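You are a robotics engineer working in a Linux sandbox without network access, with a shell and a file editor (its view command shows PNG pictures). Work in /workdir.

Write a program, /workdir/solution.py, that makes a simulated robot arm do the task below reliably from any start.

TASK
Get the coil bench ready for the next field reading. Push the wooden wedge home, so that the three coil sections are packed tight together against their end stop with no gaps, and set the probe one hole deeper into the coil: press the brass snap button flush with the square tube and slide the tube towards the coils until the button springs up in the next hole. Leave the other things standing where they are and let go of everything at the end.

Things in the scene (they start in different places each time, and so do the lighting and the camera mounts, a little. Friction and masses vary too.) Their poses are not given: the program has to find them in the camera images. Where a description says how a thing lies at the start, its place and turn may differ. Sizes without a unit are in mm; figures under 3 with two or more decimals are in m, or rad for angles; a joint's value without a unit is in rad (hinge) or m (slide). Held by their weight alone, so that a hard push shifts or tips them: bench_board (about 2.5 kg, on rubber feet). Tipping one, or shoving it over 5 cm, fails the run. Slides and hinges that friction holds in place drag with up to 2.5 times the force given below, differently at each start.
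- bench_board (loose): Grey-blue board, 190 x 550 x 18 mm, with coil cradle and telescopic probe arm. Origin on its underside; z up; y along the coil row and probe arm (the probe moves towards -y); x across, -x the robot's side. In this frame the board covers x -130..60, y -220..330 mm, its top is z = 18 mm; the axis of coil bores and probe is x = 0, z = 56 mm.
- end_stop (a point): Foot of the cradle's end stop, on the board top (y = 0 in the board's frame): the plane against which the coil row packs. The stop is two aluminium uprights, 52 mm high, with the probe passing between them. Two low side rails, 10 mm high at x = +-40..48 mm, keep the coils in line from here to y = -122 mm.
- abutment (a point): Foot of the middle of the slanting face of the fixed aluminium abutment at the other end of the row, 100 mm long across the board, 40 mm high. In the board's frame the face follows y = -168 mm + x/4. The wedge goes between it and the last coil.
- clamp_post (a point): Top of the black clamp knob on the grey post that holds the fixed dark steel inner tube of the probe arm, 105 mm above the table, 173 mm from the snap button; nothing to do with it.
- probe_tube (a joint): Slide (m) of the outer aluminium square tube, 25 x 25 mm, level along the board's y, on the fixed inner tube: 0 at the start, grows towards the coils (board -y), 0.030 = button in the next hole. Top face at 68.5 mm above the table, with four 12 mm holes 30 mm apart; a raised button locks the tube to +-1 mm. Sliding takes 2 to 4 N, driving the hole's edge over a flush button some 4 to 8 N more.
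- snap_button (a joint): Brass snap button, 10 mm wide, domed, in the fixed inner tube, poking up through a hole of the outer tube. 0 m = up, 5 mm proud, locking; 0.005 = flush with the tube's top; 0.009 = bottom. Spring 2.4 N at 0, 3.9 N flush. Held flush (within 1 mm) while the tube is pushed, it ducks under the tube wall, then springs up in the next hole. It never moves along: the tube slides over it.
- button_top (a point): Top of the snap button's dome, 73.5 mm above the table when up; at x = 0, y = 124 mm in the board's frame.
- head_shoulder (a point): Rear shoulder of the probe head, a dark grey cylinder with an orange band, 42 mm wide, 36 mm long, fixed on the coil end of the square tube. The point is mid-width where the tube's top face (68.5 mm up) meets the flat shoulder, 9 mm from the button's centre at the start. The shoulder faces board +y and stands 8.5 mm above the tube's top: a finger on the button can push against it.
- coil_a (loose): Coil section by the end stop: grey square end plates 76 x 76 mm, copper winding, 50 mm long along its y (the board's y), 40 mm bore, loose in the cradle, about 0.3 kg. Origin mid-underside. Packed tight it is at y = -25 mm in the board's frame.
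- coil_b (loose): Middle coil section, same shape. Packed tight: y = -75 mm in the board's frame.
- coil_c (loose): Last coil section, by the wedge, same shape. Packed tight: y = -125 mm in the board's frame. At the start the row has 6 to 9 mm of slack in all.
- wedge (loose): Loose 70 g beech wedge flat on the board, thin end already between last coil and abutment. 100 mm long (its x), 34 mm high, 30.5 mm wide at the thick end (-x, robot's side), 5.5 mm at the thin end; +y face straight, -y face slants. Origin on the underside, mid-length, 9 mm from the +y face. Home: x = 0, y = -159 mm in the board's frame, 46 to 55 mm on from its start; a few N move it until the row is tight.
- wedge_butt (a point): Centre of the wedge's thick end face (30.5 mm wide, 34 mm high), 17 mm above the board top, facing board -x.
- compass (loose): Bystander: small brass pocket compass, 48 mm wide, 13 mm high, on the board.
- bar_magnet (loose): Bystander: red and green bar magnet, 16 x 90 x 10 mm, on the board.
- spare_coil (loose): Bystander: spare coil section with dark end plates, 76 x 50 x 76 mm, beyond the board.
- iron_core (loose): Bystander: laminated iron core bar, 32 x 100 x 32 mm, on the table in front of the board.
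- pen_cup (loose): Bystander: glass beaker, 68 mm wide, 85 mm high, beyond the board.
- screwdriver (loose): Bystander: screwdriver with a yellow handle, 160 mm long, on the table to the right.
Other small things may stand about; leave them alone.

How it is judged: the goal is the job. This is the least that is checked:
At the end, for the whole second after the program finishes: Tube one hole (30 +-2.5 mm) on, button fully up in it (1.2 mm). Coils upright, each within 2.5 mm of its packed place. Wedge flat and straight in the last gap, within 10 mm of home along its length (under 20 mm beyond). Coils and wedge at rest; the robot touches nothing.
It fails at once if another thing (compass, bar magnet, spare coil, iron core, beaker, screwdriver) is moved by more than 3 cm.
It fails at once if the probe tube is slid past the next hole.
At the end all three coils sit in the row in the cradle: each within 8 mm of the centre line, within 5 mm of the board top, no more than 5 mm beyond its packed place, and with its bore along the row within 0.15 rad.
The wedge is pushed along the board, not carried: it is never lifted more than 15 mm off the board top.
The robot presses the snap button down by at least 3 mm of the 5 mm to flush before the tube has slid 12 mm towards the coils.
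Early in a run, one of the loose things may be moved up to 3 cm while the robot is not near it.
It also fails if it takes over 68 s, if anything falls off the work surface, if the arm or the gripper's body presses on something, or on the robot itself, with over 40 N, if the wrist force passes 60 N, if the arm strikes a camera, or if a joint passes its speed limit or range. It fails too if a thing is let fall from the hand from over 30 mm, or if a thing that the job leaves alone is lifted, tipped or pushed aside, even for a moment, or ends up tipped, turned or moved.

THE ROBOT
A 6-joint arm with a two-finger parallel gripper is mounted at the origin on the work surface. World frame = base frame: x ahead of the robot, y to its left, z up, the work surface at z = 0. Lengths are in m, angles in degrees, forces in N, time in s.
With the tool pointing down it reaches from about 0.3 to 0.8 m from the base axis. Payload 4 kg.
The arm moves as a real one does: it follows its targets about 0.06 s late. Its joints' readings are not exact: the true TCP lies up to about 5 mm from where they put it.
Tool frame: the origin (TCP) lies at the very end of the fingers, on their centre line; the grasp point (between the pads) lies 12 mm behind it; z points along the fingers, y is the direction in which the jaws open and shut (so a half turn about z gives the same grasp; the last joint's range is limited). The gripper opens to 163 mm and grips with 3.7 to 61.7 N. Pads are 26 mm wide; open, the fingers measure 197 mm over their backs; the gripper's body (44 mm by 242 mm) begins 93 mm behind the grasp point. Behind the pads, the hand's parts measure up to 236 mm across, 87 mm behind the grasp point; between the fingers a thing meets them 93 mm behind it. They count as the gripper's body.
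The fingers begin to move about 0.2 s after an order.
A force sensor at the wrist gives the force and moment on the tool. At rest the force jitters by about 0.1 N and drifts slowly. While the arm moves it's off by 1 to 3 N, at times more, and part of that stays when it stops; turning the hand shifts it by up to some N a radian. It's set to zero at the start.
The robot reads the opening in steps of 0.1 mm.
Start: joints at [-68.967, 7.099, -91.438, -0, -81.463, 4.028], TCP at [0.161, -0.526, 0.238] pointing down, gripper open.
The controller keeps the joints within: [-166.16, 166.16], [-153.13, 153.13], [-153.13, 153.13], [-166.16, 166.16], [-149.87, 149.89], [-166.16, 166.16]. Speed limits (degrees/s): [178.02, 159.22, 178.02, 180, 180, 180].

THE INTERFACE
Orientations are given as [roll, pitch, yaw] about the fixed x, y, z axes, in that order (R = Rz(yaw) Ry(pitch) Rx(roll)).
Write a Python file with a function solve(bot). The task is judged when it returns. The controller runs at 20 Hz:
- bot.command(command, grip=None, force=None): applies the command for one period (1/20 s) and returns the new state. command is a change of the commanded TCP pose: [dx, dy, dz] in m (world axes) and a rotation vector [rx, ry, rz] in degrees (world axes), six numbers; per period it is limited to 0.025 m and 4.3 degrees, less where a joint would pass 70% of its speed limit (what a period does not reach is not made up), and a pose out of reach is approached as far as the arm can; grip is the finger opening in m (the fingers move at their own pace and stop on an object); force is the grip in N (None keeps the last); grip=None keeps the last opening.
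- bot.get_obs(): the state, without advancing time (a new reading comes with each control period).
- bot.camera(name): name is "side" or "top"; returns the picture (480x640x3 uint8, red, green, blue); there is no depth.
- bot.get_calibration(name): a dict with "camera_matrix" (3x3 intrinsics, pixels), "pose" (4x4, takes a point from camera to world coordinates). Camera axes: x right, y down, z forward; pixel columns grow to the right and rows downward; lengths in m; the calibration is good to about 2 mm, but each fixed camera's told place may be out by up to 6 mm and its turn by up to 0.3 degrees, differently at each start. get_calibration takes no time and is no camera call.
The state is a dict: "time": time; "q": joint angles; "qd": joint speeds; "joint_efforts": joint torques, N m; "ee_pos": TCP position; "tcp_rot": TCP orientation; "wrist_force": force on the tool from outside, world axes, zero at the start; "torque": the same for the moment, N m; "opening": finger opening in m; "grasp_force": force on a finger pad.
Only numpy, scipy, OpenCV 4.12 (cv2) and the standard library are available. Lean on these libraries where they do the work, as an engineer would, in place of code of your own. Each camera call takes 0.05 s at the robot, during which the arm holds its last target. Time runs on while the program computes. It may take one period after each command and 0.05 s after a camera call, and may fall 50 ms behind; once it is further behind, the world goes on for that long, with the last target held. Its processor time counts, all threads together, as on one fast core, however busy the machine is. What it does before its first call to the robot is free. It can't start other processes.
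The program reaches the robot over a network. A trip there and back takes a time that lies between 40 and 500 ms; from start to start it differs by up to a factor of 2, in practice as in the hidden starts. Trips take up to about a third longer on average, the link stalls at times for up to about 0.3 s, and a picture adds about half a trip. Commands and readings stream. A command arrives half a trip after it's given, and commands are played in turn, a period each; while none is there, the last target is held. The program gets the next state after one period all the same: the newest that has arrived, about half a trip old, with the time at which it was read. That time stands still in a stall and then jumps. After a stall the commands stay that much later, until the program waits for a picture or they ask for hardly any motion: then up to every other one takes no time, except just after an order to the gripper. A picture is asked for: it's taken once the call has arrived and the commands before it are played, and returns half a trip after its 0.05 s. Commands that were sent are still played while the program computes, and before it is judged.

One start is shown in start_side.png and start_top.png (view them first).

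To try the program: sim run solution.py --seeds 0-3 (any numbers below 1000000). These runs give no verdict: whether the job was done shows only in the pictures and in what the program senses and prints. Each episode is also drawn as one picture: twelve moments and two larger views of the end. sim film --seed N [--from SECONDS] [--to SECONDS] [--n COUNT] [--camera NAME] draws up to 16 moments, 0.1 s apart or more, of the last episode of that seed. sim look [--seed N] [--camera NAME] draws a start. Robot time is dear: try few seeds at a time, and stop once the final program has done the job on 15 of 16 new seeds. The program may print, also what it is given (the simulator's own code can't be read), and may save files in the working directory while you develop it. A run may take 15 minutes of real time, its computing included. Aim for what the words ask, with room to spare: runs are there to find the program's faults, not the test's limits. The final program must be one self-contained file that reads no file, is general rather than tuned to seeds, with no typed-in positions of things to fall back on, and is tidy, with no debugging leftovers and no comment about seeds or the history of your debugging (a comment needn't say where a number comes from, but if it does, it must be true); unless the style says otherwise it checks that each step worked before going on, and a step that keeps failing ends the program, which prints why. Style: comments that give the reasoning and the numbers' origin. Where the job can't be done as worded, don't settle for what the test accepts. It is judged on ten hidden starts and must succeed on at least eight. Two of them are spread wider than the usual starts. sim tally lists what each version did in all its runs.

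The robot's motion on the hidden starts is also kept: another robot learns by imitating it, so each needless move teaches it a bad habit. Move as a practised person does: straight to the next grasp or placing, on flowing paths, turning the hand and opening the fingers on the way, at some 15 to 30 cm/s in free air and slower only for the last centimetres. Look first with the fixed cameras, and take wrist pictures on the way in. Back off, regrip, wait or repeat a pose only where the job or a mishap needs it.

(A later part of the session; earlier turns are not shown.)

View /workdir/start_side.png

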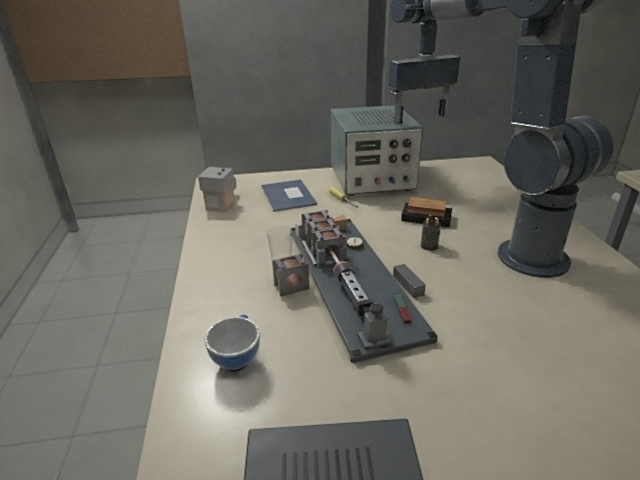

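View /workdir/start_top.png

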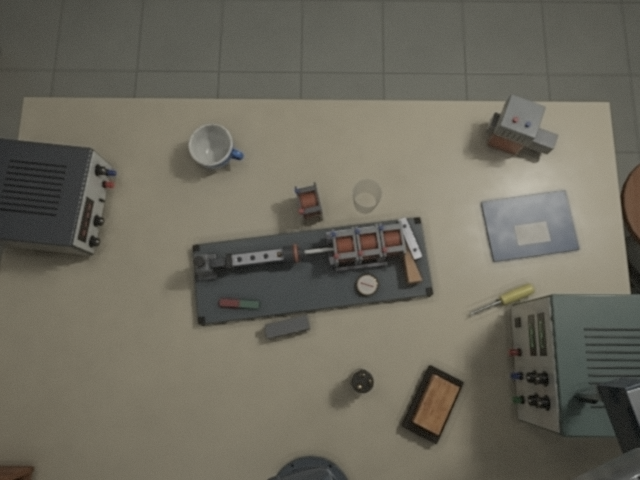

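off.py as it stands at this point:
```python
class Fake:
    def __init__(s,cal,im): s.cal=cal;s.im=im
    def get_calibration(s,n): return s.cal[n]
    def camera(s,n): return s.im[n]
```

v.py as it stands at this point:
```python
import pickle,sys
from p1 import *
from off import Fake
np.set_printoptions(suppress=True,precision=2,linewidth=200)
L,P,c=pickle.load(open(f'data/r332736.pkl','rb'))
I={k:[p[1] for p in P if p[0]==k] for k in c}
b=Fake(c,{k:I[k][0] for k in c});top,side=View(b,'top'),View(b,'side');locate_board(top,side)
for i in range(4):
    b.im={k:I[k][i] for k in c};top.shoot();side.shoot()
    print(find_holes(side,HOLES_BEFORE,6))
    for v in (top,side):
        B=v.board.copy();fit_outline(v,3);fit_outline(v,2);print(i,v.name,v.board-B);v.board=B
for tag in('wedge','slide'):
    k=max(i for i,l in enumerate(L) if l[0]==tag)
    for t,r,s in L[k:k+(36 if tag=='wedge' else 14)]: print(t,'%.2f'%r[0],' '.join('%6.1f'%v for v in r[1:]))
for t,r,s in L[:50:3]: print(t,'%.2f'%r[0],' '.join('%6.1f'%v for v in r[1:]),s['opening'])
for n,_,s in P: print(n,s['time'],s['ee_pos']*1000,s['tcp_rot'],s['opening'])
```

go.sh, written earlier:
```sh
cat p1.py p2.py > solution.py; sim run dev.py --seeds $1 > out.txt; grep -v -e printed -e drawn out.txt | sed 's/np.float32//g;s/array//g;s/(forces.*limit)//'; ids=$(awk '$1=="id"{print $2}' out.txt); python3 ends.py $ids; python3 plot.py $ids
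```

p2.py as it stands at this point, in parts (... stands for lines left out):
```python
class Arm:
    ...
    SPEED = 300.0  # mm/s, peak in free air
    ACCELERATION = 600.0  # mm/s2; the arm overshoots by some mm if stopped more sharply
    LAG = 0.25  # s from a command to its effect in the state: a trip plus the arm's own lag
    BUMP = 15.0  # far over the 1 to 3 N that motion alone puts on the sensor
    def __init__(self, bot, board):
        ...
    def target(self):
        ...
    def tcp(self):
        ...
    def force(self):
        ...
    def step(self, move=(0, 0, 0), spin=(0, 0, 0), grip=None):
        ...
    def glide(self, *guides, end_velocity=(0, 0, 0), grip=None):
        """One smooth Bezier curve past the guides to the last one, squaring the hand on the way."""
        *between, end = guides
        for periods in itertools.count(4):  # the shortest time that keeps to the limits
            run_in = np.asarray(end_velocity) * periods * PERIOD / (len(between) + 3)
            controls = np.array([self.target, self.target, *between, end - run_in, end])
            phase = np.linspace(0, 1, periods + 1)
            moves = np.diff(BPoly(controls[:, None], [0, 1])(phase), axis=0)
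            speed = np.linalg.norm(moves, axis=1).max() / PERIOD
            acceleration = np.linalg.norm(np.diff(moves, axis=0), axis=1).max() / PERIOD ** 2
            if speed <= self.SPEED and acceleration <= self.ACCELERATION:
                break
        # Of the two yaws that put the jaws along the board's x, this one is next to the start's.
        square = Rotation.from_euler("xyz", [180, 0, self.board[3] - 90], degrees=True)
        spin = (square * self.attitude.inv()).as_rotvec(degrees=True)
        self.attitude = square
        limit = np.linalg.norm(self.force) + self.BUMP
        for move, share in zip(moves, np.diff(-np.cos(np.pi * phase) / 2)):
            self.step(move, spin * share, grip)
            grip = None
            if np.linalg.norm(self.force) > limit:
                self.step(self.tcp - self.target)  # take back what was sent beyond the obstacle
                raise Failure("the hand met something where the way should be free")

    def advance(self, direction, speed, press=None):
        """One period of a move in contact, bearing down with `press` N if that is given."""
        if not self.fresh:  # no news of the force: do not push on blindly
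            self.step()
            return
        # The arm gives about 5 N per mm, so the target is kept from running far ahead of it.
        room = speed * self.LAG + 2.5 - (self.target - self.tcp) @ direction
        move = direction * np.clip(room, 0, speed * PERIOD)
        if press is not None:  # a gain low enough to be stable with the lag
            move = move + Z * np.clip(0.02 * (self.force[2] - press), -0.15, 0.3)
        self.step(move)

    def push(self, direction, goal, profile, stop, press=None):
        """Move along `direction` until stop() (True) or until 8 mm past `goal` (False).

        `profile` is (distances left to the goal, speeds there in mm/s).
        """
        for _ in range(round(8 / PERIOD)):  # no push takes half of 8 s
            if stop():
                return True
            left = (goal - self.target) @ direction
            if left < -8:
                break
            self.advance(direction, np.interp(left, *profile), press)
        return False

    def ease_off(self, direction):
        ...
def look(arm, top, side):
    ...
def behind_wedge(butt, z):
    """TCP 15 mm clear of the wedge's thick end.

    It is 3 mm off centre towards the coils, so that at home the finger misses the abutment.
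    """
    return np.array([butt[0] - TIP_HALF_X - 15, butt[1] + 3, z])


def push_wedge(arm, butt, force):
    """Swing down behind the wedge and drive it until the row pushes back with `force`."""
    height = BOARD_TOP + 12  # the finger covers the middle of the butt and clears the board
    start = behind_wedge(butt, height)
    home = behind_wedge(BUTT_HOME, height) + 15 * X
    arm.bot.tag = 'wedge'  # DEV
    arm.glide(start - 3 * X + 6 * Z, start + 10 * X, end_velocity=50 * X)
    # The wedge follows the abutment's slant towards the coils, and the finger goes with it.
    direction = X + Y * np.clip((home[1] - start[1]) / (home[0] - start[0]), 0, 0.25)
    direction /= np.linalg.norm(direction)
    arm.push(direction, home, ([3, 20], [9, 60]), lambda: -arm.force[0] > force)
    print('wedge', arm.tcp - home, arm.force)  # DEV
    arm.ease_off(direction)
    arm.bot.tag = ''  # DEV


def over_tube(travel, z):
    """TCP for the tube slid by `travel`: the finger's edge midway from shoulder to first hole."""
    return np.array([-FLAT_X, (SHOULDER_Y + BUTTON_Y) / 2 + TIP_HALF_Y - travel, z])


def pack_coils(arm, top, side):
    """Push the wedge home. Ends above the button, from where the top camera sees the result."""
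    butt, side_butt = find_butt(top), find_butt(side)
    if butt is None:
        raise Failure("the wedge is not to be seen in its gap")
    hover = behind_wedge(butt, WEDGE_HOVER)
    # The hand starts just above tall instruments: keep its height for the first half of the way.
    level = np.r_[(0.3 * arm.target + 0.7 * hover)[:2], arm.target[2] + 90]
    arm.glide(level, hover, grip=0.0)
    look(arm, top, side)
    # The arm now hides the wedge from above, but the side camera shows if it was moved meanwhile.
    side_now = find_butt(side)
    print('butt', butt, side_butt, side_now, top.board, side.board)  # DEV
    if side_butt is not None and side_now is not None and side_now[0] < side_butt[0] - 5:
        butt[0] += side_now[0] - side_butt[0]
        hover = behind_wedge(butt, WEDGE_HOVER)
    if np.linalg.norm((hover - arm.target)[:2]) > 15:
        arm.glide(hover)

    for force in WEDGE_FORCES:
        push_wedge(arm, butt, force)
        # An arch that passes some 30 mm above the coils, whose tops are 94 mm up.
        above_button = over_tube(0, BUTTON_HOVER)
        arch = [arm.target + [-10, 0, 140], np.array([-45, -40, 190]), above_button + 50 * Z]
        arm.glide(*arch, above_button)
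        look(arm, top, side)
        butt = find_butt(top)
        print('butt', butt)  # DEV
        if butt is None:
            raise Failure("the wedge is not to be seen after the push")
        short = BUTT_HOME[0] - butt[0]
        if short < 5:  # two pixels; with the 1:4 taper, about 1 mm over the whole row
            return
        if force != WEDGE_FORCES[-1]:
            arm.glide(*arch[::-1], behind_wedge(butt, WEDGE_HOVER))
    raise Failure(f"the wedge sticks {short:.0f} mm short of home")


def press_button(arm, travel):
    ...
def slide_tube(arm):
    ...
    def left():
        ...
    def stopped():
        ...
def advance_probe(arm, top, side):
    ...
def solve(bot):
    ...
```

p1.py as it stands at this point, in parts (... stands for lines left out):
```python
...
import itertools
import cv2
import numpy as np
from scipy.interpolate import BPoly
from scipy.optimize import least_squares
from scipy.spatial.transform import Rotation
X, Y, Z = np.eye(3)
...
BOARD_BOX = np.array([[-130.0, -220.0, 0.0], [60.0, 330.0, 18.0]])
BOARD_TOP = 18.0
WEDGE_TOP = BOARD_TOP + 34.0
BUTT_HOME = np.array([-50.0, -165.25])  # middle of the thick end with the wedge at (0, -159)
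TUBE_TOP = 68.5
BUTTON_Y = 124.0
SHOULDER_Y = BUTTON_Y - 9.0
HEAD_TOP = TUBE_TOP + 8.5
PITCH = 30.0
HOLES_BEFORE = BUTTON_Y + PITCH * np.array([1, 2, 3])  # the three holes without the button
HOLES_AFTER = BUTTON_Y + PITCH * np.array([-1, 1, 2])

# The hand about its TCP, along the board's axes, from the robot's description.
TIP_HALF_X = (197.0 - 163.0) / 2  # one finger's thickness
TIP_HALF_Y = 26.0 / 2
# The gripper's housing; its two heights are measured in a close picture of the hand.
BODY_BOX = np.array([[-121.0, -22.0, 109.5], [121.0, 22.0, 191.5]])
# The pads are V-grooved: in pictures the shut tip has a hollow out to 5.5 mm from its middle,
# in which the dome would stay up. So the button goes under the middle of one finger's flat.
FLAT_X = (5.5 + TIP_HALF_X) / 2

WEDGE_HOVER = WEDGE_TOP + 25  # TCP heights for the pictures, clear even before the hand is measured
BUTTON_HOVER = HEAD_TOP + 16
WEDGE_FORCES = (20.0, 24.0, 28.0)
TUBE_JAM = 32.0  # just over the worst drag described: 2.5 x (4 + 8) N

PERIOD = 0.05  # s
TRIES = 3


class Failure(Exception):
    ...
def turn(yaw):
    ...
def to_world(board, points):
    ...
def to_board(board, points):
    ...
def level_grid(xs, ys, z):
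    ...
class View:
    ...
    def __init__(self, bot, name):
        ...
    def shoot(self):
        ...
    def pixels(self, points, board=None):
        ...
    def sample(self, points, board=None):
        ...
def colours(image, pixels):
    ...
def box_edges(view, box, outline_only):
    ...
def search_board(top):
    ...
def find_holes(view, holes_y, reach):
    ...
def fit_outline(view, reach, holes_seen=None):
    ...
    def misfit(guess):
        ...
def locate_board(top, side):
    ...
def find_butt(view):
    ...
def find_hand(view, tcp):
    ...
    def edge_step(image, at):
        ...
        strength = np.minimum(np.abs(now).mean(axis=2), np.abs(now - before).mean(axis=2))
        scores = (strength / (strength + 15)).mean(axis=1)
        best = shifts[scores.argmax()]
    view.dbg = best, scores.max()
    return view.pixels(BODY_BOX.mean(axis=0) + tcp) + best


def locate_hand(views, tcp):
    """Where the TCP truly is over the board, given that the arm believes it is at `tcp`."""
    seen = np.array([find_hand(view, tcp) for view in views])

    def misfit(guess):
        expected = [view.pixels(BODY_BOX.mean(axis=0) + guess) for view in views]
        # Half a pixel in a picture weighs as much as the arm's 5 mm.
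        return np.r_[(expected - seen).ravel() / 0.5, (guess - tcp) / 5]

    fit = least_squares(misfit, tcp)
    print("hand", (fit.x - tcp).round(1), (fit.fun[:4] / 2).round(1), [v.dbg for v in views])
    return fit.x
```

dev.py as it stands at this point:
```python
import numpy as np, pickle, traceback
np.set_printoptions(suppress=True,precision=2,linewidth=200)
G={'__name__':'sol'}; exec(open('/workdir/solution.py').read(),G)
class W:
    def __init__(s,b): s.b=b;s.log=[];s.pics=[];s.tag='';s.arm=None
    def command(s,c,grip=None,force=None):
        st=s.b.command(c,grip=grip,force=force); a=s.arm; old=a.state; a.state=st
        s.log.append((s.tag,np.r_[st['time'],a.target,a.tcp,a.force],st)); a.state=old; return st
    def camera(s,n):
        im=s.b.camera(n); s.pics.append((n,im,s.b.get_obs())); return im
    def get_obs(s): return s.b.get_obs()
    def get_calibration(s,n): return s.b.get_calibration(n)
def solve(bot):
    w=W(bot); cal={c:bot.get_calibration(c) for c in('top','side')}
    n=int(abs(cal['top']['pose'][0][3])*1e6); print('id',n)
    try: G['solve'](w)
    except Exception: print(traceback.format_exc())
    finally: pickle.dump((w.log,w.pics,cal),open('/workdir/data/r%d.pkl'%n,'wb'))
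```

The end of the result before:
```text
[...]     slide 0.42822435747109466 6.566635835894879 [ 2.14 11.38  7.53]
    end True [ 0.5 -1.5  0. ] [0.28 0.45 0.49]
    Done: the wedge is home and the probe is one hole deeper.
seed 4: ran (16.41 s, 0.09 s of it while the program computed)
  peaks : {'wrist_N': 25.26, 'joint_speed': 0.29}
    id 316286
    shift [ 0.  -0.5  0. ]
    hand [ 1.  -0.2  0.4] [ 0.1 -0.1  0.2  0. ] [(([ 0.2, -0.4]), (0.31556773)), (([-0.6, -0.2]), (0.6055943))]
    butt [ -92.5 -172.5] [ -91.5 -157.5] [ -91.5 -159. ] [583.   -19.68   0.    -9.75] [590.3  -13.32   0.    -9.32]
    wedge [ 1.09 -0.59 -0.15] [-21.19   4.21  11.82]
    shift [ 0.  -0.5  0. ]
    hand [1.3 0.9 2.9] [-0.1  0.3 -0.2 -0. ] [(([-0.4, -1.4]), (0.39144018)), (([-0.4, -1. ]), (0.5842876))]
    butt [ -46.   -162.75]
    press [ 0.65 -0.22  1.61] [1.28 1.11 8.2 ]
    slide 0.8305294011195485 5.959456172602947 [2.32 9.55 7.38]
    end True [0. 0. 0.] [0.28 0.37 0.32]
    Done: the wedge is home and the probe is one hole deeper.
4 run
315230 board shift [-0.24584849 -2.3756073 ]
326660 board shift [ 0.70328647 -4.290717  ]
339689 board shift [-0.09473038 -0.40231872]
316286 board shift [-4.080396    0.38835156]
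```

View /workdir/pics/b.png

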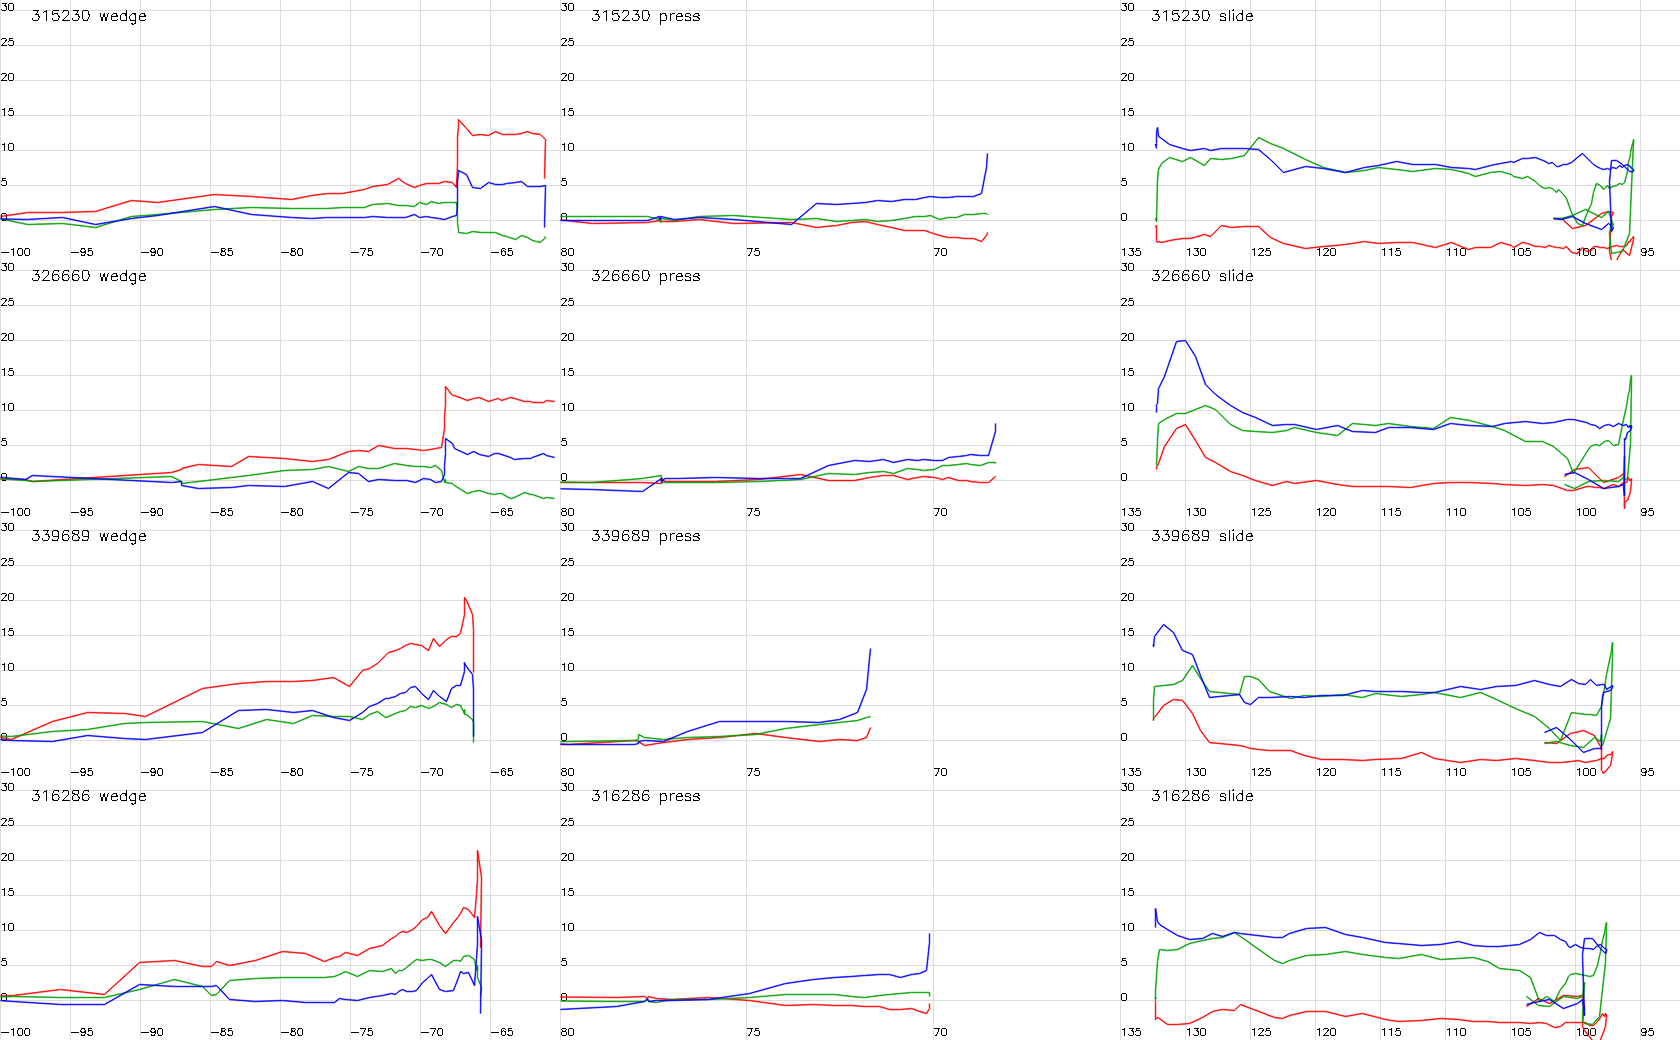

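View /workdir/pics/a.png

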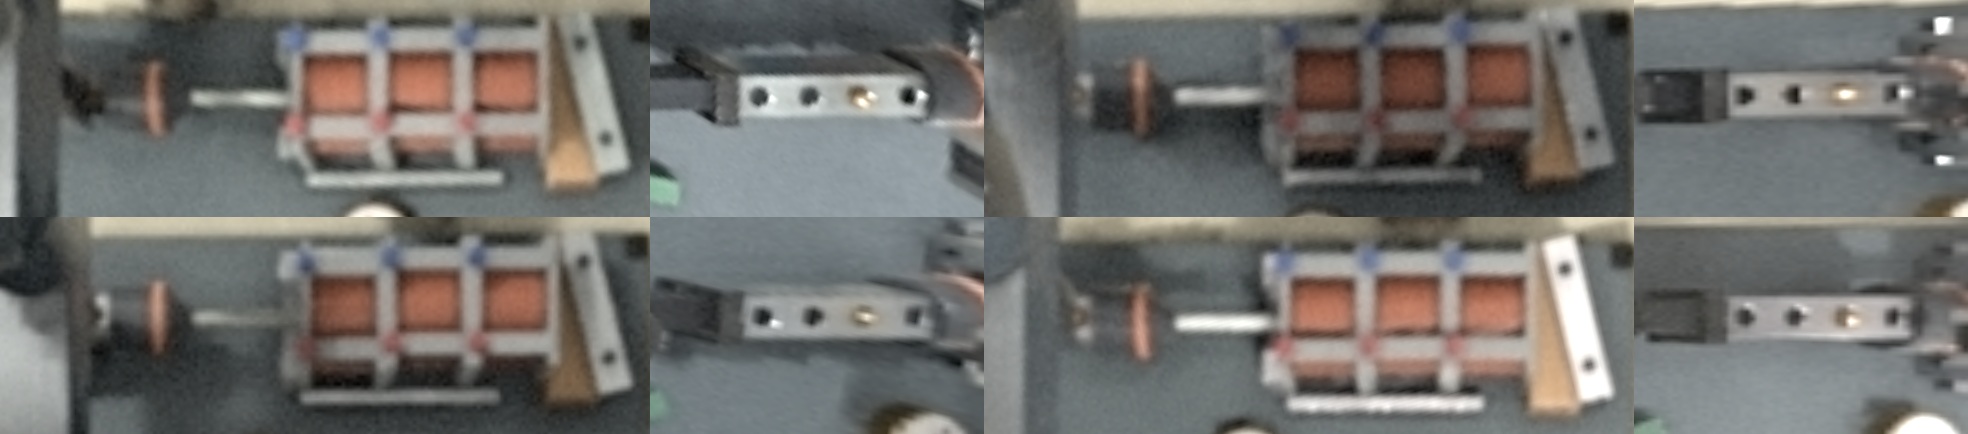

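```bash
cd /workdir; python3 - <<'E'
s=open('p2.py').read()
def rep(a,b):
    global s
    assert s.count(a)==1,a
    s=s.replace(a,b)
rep("itertools.count(4):  # the shortest time that keeps to the limits","itertools.count(12):  # the shortest time from 0.6 s that keeps the limits")
rep("0) + 2.5\n        for share","0) + 2\n        for share")
i=s.index("def push_wedge");j=s.index("def over_tube")
s=s[:i]+'''def push_wedge(arm, butt):
    """Swing down behind the wedge and drive it in. True if it was felt to arrive home."""
    height = BOARD_TOP + 12  # the finger covers the middle of the butt and clears the board
    start = behind_wedge(butt, height)
    home = behind_wedge(BUTT_HOME, height) + 15 * X
    trace = []

    def left():
        return home[0] - arm.tcp[0]

    def stopped():
        # No one force means "tight": packing was measured at 5 to 15 N, and on a slippery table
        # the bench slid at 12 N. Tight is a sharp rise over the last millimetres, close to home.
        here, resistance = left(), -arm.force[0]
        trace.append((here, resistance))
        drag = max((force for there, force in trace if 1 < there - here < 6), default=np.inf)
        tight = here < 3 and resistance > drag + FORCE_STEP
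        return tight or here < -2.5 or resistance > WEDGE_JAM

    arm.bot.tag = 'wedge'  # DEV
    arm.glide(start - 3 * X + 6 * Z, start + 10 * X, end_velocity=50 * X)
    # The wedge follows the abutment's 1:4 slant towards the coils, and the finger goes with it.
    direction = X + Y * np.clip((home[1] - start[1]) / (home[0] - start[0]), 0, 0.25)
    direction /= np.linalg.norm(direction)
    arrived = arm.push(direction, home, ([1, 18], [9, 60]), stopped) and left() < 3
    print('wedge', arm.tcp - home, arm.force)  # DEV
    arm.ease_off(direction)
    arm.bot.tag = ''  # DEV
    return arrived


'''+s[j:]
rep("""    for force in WEDGE_FORCES:
        push_wedge(arm, butt, force)
""","""    for tries_left in reversed(range(TRIES)):
        arrived = push_wedge(arm, butt)
""")
i=s.index("""        if butt is None:
            raise Failure("the wedge is not to be seen after""");j=s.index("def solve")
s=s[:i]+'''        if butt is None:  # hidden by the arm or deep in its shadow: the touch must do
            if arrived:
                return
            raise Failure("the wedge stuck and is no longer to be seen")
        # A well-lit end face makes the wedge look up to 10 mm longer from the camera's slant,
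        # so a stop that was felt at the right place needs only rough support from the picture.
        short = BUTT_HOME[0] - butt[0]
        if short < (14 if arrived else 4):
            return
        if tries_left:
            arm.glide(*arch[::-1], behind_wedge(butt, WEDGE_HOVER))
    raise Failure(f"the wedge sticks {short:.0f} mm short of home")


def press_button(arm, travel):
    """Come down until the finger lies on the tube, the button flush. False if it met the head."""
    heights_on_spring = []

    def landed():
        # The spring gives 2.4 to 3.9 N: half the least means it is felt, well over is solid.
        if arm.force[2] > 1.2:
            heights_on_spring.append(arm.tcp[2])
        else:
            heights_on_spring.clear()
        return arm.force[2] > 5.5

    arm.bot.tag = 'press'  # DEV
    arm.glide(over_tube(travel, HEAD_TOP + 9), over_tube(travel, HEAD_TOP + 3),
              end_velocity=-18 * Z)
    if not arm.push(-Z, over_tube(travel, TUBE_TOP), ([1, 6], [4, 18]), landed):
        raise Failure("the finger finds no tube where the cameras see it")
    sprung = np.ptp(heights_on_spring) > 3  # of the button's 5 mm
    print('press', arm.tcp - over_tube(travel, TUBE_TOP), arm.force, np.ptp(heights_on_spring))  # DEV
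    arm.step(Z * max(arm.tcp[2] - 0.4 - arm.target[2], 0))  # take back what the lag added
    return sprung or arm.tcp[2] < (TUBE_TOP + HEAD_TOP) / 2


def slide_tube(arm):
    """Bear on the tube and push it towards the coils until the button catches. True if it did.

    The finger travels with the first hole and ends short of the second, so the button is free
    to spring up there and the tube cannot overrun.
    """
    locked = np.array([-FLAT_X, SHOULDER_Y + TIP_HALF_Y - PITCH - 1, TUBE_TOP])  # 1 mm of play

    def left():
        return arm.tcp[1] - locked[1]

    trace = [(left(), 0.0)]

    def stopped():
        here, resistance = left(), arm.force[1]
        trace.append((here, resistance))
        # In mid-travel the button is under the wall, which gives the force of plain sliding.
        drag = np.median([force for there, force in trace if 9 < there < 19] or [TUBE_DRAG])
        caught = here < 4 and resistance > drag + FORCE_STEP
        # Ducking the button is hard for 6 mm at most; any longer, and the bench is sliding.
        last_easy = min(there for there, force in trace if force < TUBE_DRAG + FORCE_STEP)
        return caught or last_easy - here > 7 or resistance > TUBE_JAM

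    arm.bot.tag = 'slide'  # DEV
    # Slow while the hole's edge ducks the button, and again where the button is to catch.
    profile = ([1, 9, 20, 27], [8, 30, 30, 18])
    # Twice the spring's 3.9 N keeps the button flush whatever the sensor's drift.
    in_next_hole = arm.push(-Y, locked, profile, stopped, press=8) and left() < 4
    print('slide', left(), arm.force)  # DEV
    arm.ease_off(-Y)
    arm.bot.tag = 'up'  # DEV
    return in_next_hole


def advance_probe(arm, top, side):
    """From above the button, set the tube one hole on, and end with the hand clear of it."""
    travel, aim = 0.0, 0.0
    for _ in range(TRIES):
        pressed = press_button(arm, travel)
        caught = pressed and slide_tube(arm)
        arm.glide(np.r_[arm.target[:2] + [0, 4], BUTTON_HOVER + 15])  # up, off the shoulder
        side.shoot()
        shift = find_holes(side, HOLES_AFTER, reach=10)
        print('end', caught, shift, side.dbg)  # DEV
        # Dark, brass, dark, dark: the button fills the second hole. If the catch was not felt,
        # that hole must also lie within its play of the button's place.
        if shift is not None and (caught or shift[1] <= 1):
            return
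        shift = find_holes(side, HOLES_BEFORE - PITCH / 2, reach=20)
        if shift is None:
            raise Failure("the tube's holes are not to be seen after the slide")
        travel = PITCH / 2 - shift[1]
        if travel < 10:  # still locked, though the bench may have given a little
            travel = 0.0
            look(arm, top, side)
            # The finger came down on the head, or else behind the button: aim the other way.
            aim += -5 if pressed else 5
            arm.board[:3] += turn(arm.board[3]) @ (aim * Y)
    raise Failure(f"the tube stays {PITCH - travel:.0f} mm short of the next hole")


'''+s[j:]
open('p2.py','w').write(s)
s=open('p1.py').read()
rep("WEDGE_FORCES = (20.0, 24.0, 28.0)\n","""FORCE_STEP = 3.5  # a rise that means a hard stop: just over the sensor's 1 to 3 N in motion
WEDGE_JAM = 30.0  # twice the hardest packing measured, half the wrist's limit
TUBE_DRAG = 2.5 * 4  # the hardest plain sliding described
""")
rep("109.5]","110.7]");rep("191.5]","192.7]")
rep("its two heights are measured in a close picture of the hand.","its two heights are measured in pictures and trimmed by touch.")
open('p1.py','w').write(s)
E
bash go.sh 0,2,7,9
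```

View /workdir/pics/b.png

```text
seed 0: ran (21.65 s, 0.09 s of it while the program computed)
  peaks : {'wrist_N': 23.2, 'joint_speed': 0.28}
    id 332736
    shift [-0.5 -0.5  0. ]
    hand [ 4.3  0.6 -0.4] [-0.1  0.3 -0.3 -0.1] [(([-0.2, -2.6]), (0.5257492)), (([-1.4,  0.4]), (0.6032376))]
    butt [-102.5 -175. ] [-103.5 -166.5] [-103.5 -166.5] [539.46 143.7    0.    -0.46] [535.31 145.25   0.    -0.1 ]
    wedge [-1.11 -1.6  -0.09] [-19.33   3.38  11.04]
    shift [-0.5  0.   0. ]
    hand [1.4 0.8 2.2] [0. 0. 0. 0.] [(([-0.8, -1. ]), (0.52298623)), (([-0.6, -0.8]), (0.5991185))]
    butt [ -48.5 -164.5]
    press [ 0.19 -0.39  0.25] [-1.47 -1.16  8.29] 4.352637197847386
    slide 0.12084298483632949 [0.34 9.64 8.  ]
    end False [-0.5  0.5  0. ] [0.54 0.6  0.59]
    Done: the wedge is home and the probe is one hole deeper.
seed 2: ran (16.1 s, 0.08 s of it while the program computed)
  peaks : {'wrist_N': 21.81, 'joint_speed': 0.27}
    id 326660
    shift [0.  0.5 0. ]
    hand [ 7.1  1.8 -3.2] [ 0.  -0.   0.2 -0.1] [(([-0.8, -3.6]), (0.3303851)), (([-2.8,  1.4]), (0.40668085))]
    butt [ -99. -175.] [ -92.5 -155. ] [ -92.5 -156.5] [578.65 -89.24   0.    -9.36] [581.25 -80.86   0.    -9.02]
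    wedge [-1.13 -2.    0.41] [-9.41 -0.03  3.44]
    shift [0.  0.5 0. ]
    hand [1.9 3.5 3.4] [-0.   0.5 -0.5 -0.1] [(([-1.6, -2.2]), (0.40562454)), (([-0.4, -0.6]), (0.49974954))]
    butt [ -52. -165.]
    press [ 0.22 -0.33 -1.37] [-2.35 -0.65  6.82] 4.472821596694899
    slide -0.32577157644968224 [-0.88 12.83  7.52]
    end True [0.5 0.  0. ] [0.26 0.47 0.46]
    Done: the wedge is home and the probe is one hole deeper.
seed 7: ran (21.28 s, 0.11 s of it while the program computed)
  peaks : {'wrist_N': 15.75, 'joint_speed': 0.3}
    id 312027
    shift [0. 0. 0.]
    hand [ 2.1 -0.9  2.7] [-0.1  0.3 -0.3  0. ] [(([ 0.8, -1.4]), (0.46466497)), (([-0.6, -1.2]), (0.57605517))]
    butt [ -95.49 -172.5 ] [ -89. -161.] [ -89. -162.] [532.25 138.89   0.    -6.35] [536.79 142.1    0.    -6.15]
    wedge [ 0.91 -1.42  0.6 ] [-10.28   4.11   3.36]
    shift [0. 0. 0.]
    hand [-1.  -0.6  0.6] [ 0.3 -0.5  0.5  0.1] [(([-0.2,  1. ]), (0.46631688)), (([-0. , -0.6]), (0.60102355))]
    butt [ -49.  -159.5]
    press [ 0.37 -0.35  1.74] [-0.07 -0.76  6.89] 4.211633195084971
    slide 0.6216169091957653 [1.68 8.07 7.91]
    end False [0. 0. 0.] [0.53 0.53 0.54]
    Done: the wedge is home and the probe is one hole deeper.
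seed 9: ran (15.63 s, 0.09 s of it while the program computed)
  peaks : {'wrist_N': 17.99, 'joint_speed': 0.21}
    id 325596
    shift [-1.  0.  0.]
    hand [ 6.9  2.4 -3.6] [-0.   0.4 -0.4 -0.3] [(([-2.2, -3.2]), (0.33960536)), (([-1.8,  2. ]), (0.5191378))]
    butt [-105.5 -172.5] [ -98.5 -158. ] [ -99.  -158.5] [665.75 -73.28   0.     6.45] [666.36 -61.     0.     6.95]
    wedge [-1.46 -0.67  0.06] [-13.04   2.82   5.06]
    shift [-1.  0.  0.]
    hand [5.5 3.3 4.4] [-0.3  1.8 -1.7 -0.5] [(([-2. , -4.8]), (0.42693335)), (([-0.4, -0.4]), (0.5342498))]
    butt [ -55. -162.]
    press [ 0.15 -0.4  -0.81] [-1.99  0.13  7.86] 4.605976235735113
    slide 0.6099662748492705 [0.31 9.78 8.87]
    end True [-1.  -0.5  0. ] [0.32 0.43 0.44]
    Done: the wedge is home and the probe is one hole deeper.
4 run
332736 board shift [-0.25776613 -0.28493527]
326660 board shift [ 0.8005936  -0.22762246]
312027 board shift [-0.20889807  0.16806857]
325596 board shift [0.35622057 0.03413084]
```

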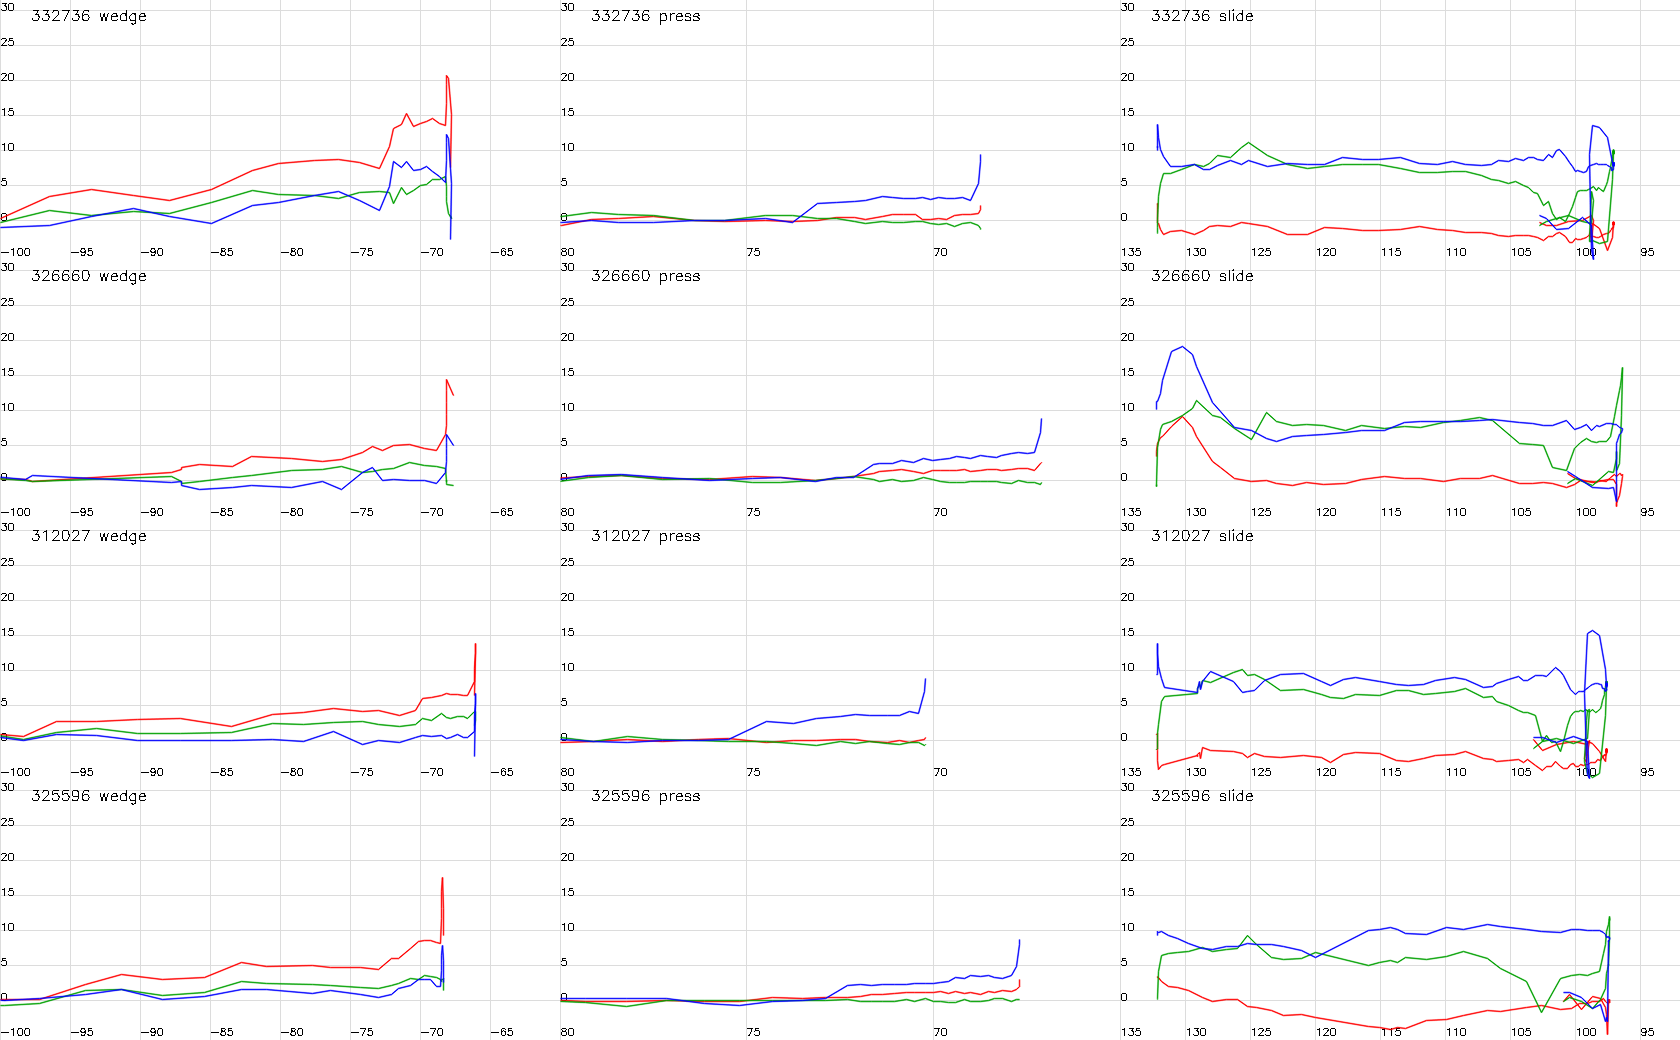

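```bash
cd /workdir; cat > hv.py <<'E'
import pickle,sys
from p1 import *
from off import Fake
np.set_printoptions(suppress=True,precision=2,linewidth=200,legacy='1.25')
rows=[]
for n in sys.argv[1:]:
    L,P,c=pickle.load(open(f'data/r{n}.pkl','rb'))
    b=Fake(c,{p[0]:p[1] for p in P[:2]});top,side=View(b,'top'),View(b,'side');locate_board(top,side);B=(top.board+side.board)/2
    r=[]
    for k in (2,4):
        b.im={p[0]:p[1] for p in P[k:k+2]};top.shoot();side.shoot();t=to_board(B,P[k+1][2]['ee_pos']*1000);print(n,end=' ')
        t=locate_hand((top,side),t)
        for v in(top,side):
            pts,_=box_edges(v,BODY_BOX+t,False);uv=v.pixels(pts);m=v.pixels(BODY_BOX.mean(0)+t);S=2.5
            im=cv2.warpAffine((v.image*1.4).clip(0,255).astype('u1'),np.array([[S,0,230-S*m[0]],[0,S,200-S*m[1]]]),(460,400),flags=cv2.INTER_CUBIC)
            for p in (uv-m)*S+[230,200]: cv2.circle(im,tuple(p.round().astype(int).tolist()),1,(255,0,0),-1)
            r.append(im)
    rows.append(np.hstack(r))
cv2.imwrite('pics/c.png',np.vstack(rows[:4])[...,::-1])
E
python3 hv.py 325596 339689 326660 316286 312027 332736
```

View /workdir/pics/c.png

```text
325596 hand [ 6.9  2.4 -3.6] [-0.   0.4 -0.4 -0.3] [(array([-2.2, -3.2]), 0.33960536), (array([-1.8,  2. ]), 0.5191378)]
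325596 hand [11.5  5.5  1.3] [-0.3  1.9 -1.8 -0.6] [(array([-3.4, -7.2]), 0.42582768), (array([-2.8,  1.8]), 0.53609055)]
339689 hand [-0.9 -5.5  5. ] [-0.3  0.6 -0.9 -0. ] [(array([ 3.6, -0.4]), 0.33317703), (array([ 0.8, -2.4]), 0.41549757)]
339689 hand [ 2.7 -3.9  3.6] [-0.2  0.6 -0.6 -0.1] [(array([ 2. , -2.4]), 0.45790845), (array([-1. , -2.2]), 0.5227823)]
326660 hand [ 7.1  1.8 -3.2] [ 0.  -0.   0.2 -0.1] [(array([-0.8, -3.6]), 0.3303851), (array([-2.8,  1.4]), 0.40668085)]
326660 hand [ 9.1  5.1 -0. ] [-0.1  0.5 -0.4 -0.2] [(array([-1.6, -5.4]), 0.4087746), (array([-3.8,  1.2]), 0.50167316)]
316286 hand [ 0.9 -0.4 -1.3] [ 0.  -0.1  0.2  0. ] [(array([ 0.2, -0.2]), 0.31113297), (array([-0.6,  0.4]), 0.6026691)]
316286 hand [2.  0.9 2. ] [-0.1  0.2 -0.2 -0. ] [(array([-0.2, -1.6]), 0.39098346), (array([-0.8, -0.6]), 0.5856083)]
312027 hand [ 2.1 -0.9  2.7] [-0.1  0.3 -0.3  0. ] [(array([ 0.8, -1.4]), 0.46466497), (array([-0.6, -1.2]), 0.57605517)]
312027 hand [ 1.3 -1.4  3.5] [ 0.2 -0.3  0.4  0.1] [(array([ 0.2, -0.6]), 0.46691892), (array([-1.2, -2.2]), 0.5982117)]
332736 hand [ 4.3  0.6 -0.4] [-0.1  0.3 -0.3 -0.1] [(array([-0.2, -2.6]), 0.5257492), (array([-1.4,  0.4]), 0.6032376)]
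332736 hand [5.9 1.3 1.7] [ 0.   0.1 -0.  -0. ] [(array([-0.8, -3.4]), 0.52116096), (array([-3. , -0.2]), 0.59594554)]
```

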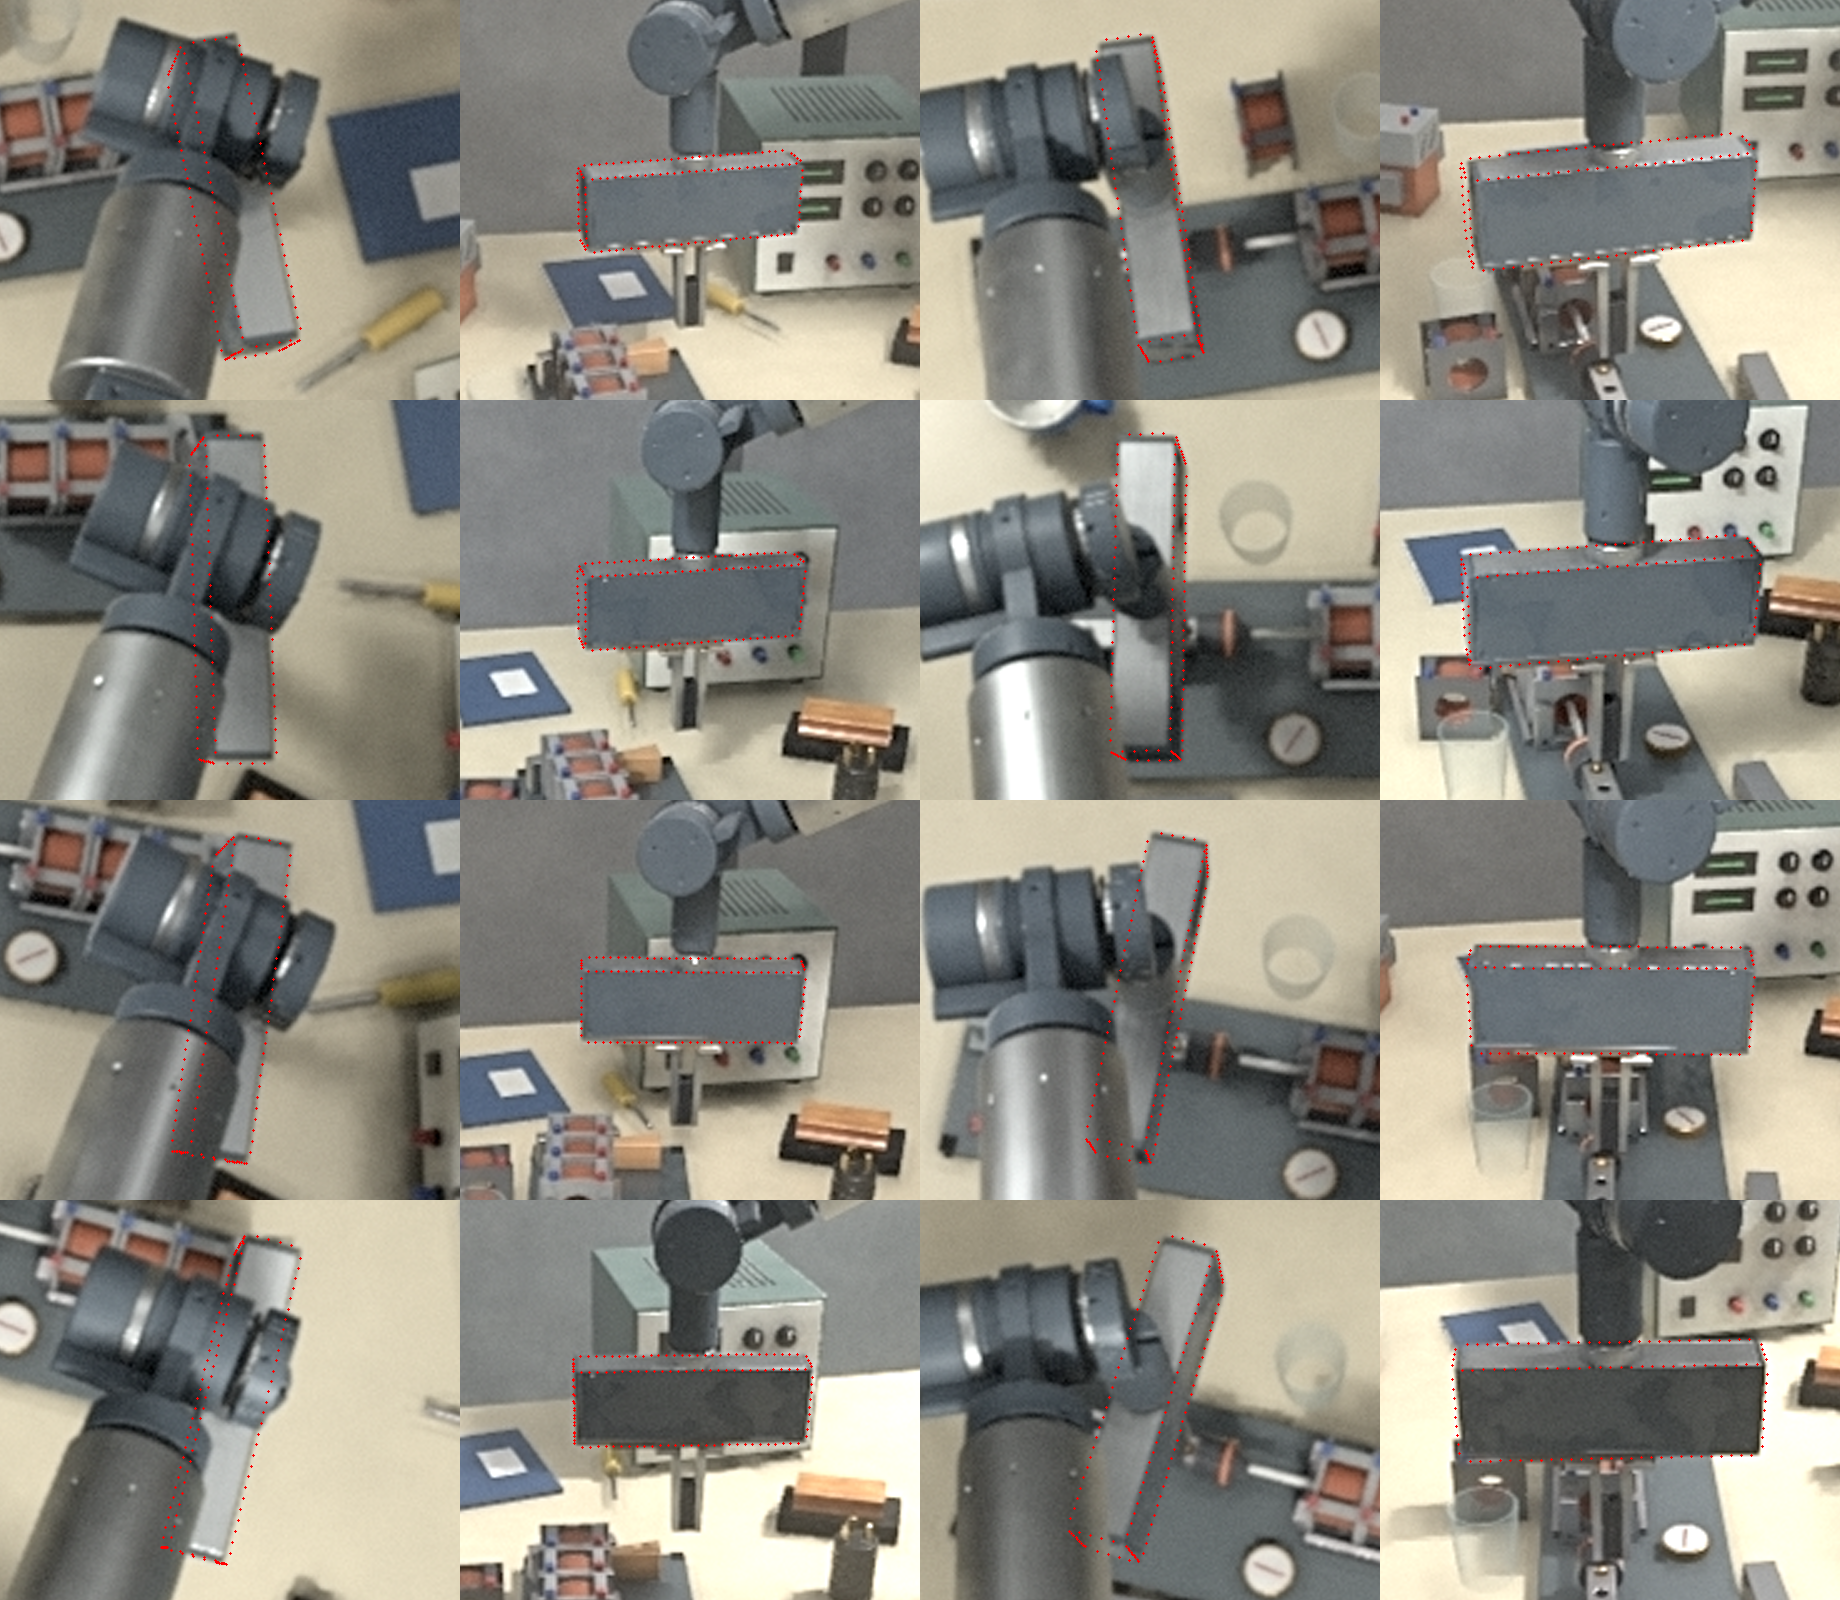

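```bash
cd /workdir; python3 - <<'E'
def rep(a,b):
    global s
    assert s.count(a)==1,a
    s=s.replace(a,b)
s=open('p2.py').read()
rep("""        # The arm gives about 5 N per mm, so the target is kept from running far ahead of it.
        room = speed * self.LAG + 2.5 - (self.target - self.tcp) @ direction
""","""        # The target may lead by what the lag and the arm's give explain (about 2 N per mm where
        # it is softest), plus 2 mm. More means that commands are piling up on the link.
        give = abs(self.force @ direction) / 2
        room = speed * self.LAG + give + 2 - (self.target - self.tcp) @ direction
""")
rep("""            left = (goal - self.target) @ direction
            if left < -8:
                break
""","""            if (self.tcp - goal) @ direction > 7:
                break
            left = (goal - self.target) @ direction
""")
rep("until 8 mm past","until 7 mm past")
rep("[1, 9, 20, 27], [8, 30, 30, 18]","[0, 8, 20, 27], [10, 30, 30, 18]")
open('p2.py','w').write(s)
s=open('p1.py').read()
rep("def locate_hand(views, tcp)","def locate_hand(views, tcp)")
rep("""        # Half a pixel in a picture weighs as much as the arm's 5 mm.
        return np.r_[(expected - seen).ravel() / 0.5, (guess - tcp) / 5]
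""","""        return np.r_[((expected - seen) / doubt).ravel(), (guess - tcp) / 5]  # the arm's 5 mm
""")
rep("""for view in views])

    def misfit""","""for view in views])
    # Half a pixel, except along the top picture's rows: only the body's short ends tell that.
    doubt = np.array([[0.5, 2.0 if view.name == "top" else 0.5] for view in views])

    def misfit""")
rep("except along the top picture's rows","except up and down the top picture")
open('p1.py','w').write(s)
d=open('dev.py').read()
d=d.replace("    try: G['solve']","""    lh=G['locate_hand'];cnt=[0]
    err={325184:[0,8,0],352350:[0,-12,0]}.get(n,[0,0,0])
    def bad(v,t):
        cnt[0]+=1
        return lh(v,t)+np.array(err)*(cnt[0]>=2)
    G['locate_hand']=bad
    if n==347183:
        off=np.array([-20,20,0,2.]);A=G['Arm'];lk=G['look']
        G['Arm']=lambda b,B:A(b,B+off)
        def look(a,t,s):
            if cnt[0]==0: t.board=t.board+off;s.board=s.board+off
            lk(a,t,s)
        G['look']=look
    if n==352037:
        pw=G['push_wedge']
        def p(a,b):
            G['WEDGE_JAM']=3.0 if cnt[0]==1 else 30
            return pw(a,b)
        G['push_wedge']=p
    try: G['solve']""")
open('dev2.py','w').write(d)
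E
cat > v.py <<'E'
import pickle,glob
from p1 import *
from off import Fake
np.set_printoptions(suppress=True,precision=1,linewidth=200,legacy='1.25')
for f in glob.glob('data/r*.pkl'):
    L,P,c=pickle.load(open(f,'rb'))
    b=Fake(c,{p[0]:p[1] for p in P[:2]});top,side=View(b,'top'),View(b,'side');locate_board(top,side);T,S=top.board,side.board
    for k in (2,4):
        b.im={p[0]:p[1] for p in P[k:k+2]};top.shoot();side.shoot()
        try: locate_board(top,side);print(f,k,top.board-T,side.board-S,'%.2f %s'%top.dbg2,'%.2f %s'%side.dbg2)
        except Failure as e: print(f,k,e)
E
python3 v.py
```

```text
data/r326660.pkl 2 [0.3 0.  0.  0.2] [-0.1 -0.   0.  -0. ] 0.76 [0. 2. 0.] 0.56 [-1.   4.5  0. ]
data/r326660.pkl 4 [ 0.6 -0.9  0.  -0. ] [ 0.5 -0.2  0.   0.1] 0.63 None 0.48 [-1.   4.5  0. ]
data/r315230.pkl 2 [-0.8 -0.1  0.  -0.4] [-0.1 -0.1  0.   0. ] 0.46 [-4.  1.  0.] 0.35 [-2.5  3.   0. ]
data/r315230.pkl 4 [5.  3.  0.  0.4] [2.  1.4 0.  0.1] 0.42 None 0.25 [-2.5  3.5  0. ]
data/r325596.pkl 2 [ 0.2 -0.2  0.   0.1] [-0.   0.1  0.   0.1] 0.65 [-1.   2.5  0. ] 0.42 [-3.5  6.   0. ]
data/r325596.pkl 4 [ 1.3 -0.8  0.  -0.3] [-1.  -0.5  0.  -0.3] 0.67 None 0.34 [-3.   5.5  0. ]
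data/r339689.pkl 2 [ 0.9 -0.2  0.   0.3] [ 0.1  0.   0.  -0. ] 0.51 [1.5 2.  0. ] 0.71 [0.5 2.  0. ]
data/r339689.pkl 4 [ 1.  -0.1  0.   0.6] [ 0.7 -0.1  0.   0.1] 0.41 None 0.60 [0.5 1.5 0. ]
data/r316286.pkl 2 [ 0.5 -0.6  0.   0.3] [ 0.3 -1.4  0.   0.1] 0.53 [0. 2. 0.] 0.56 [0. 4. 0.]
data/r316286.pkl 4 [0.6 2.7 0.  0.7] [ 0.6 -0.9  0.   0.3] 0.43 None 0.43 [-0.5  4.5  0. ]
data/r332736.pkl 2 [-1.1  0.1  0.  -0.2] [ 0.1 -0.3  0.   0. ] 0.73 [-1.5  1.5  0. ] 0.36 [-3.  3.  0.]
data/r332736.pkl 4 [  0.3 -14.1   0.   -0. ] [-2.  -0.2  0.  -0.7] 0.56 None 0.31 [-3.   4.5  0. ]
data/r312027.pkl 2 [-0.1 -0.1  0.   0. ] [-0.9  0.3  0.  -0.2] 0.51 [2.  2.5 0. ] 0.51 [1. 2. 0.]
data/r312027.pkl 4 [-7.1 -4.   0.  -2.4] [-0.1  0.3  0.  -0. ] 0.28 None 0.44 [1. 2. 0.]
```

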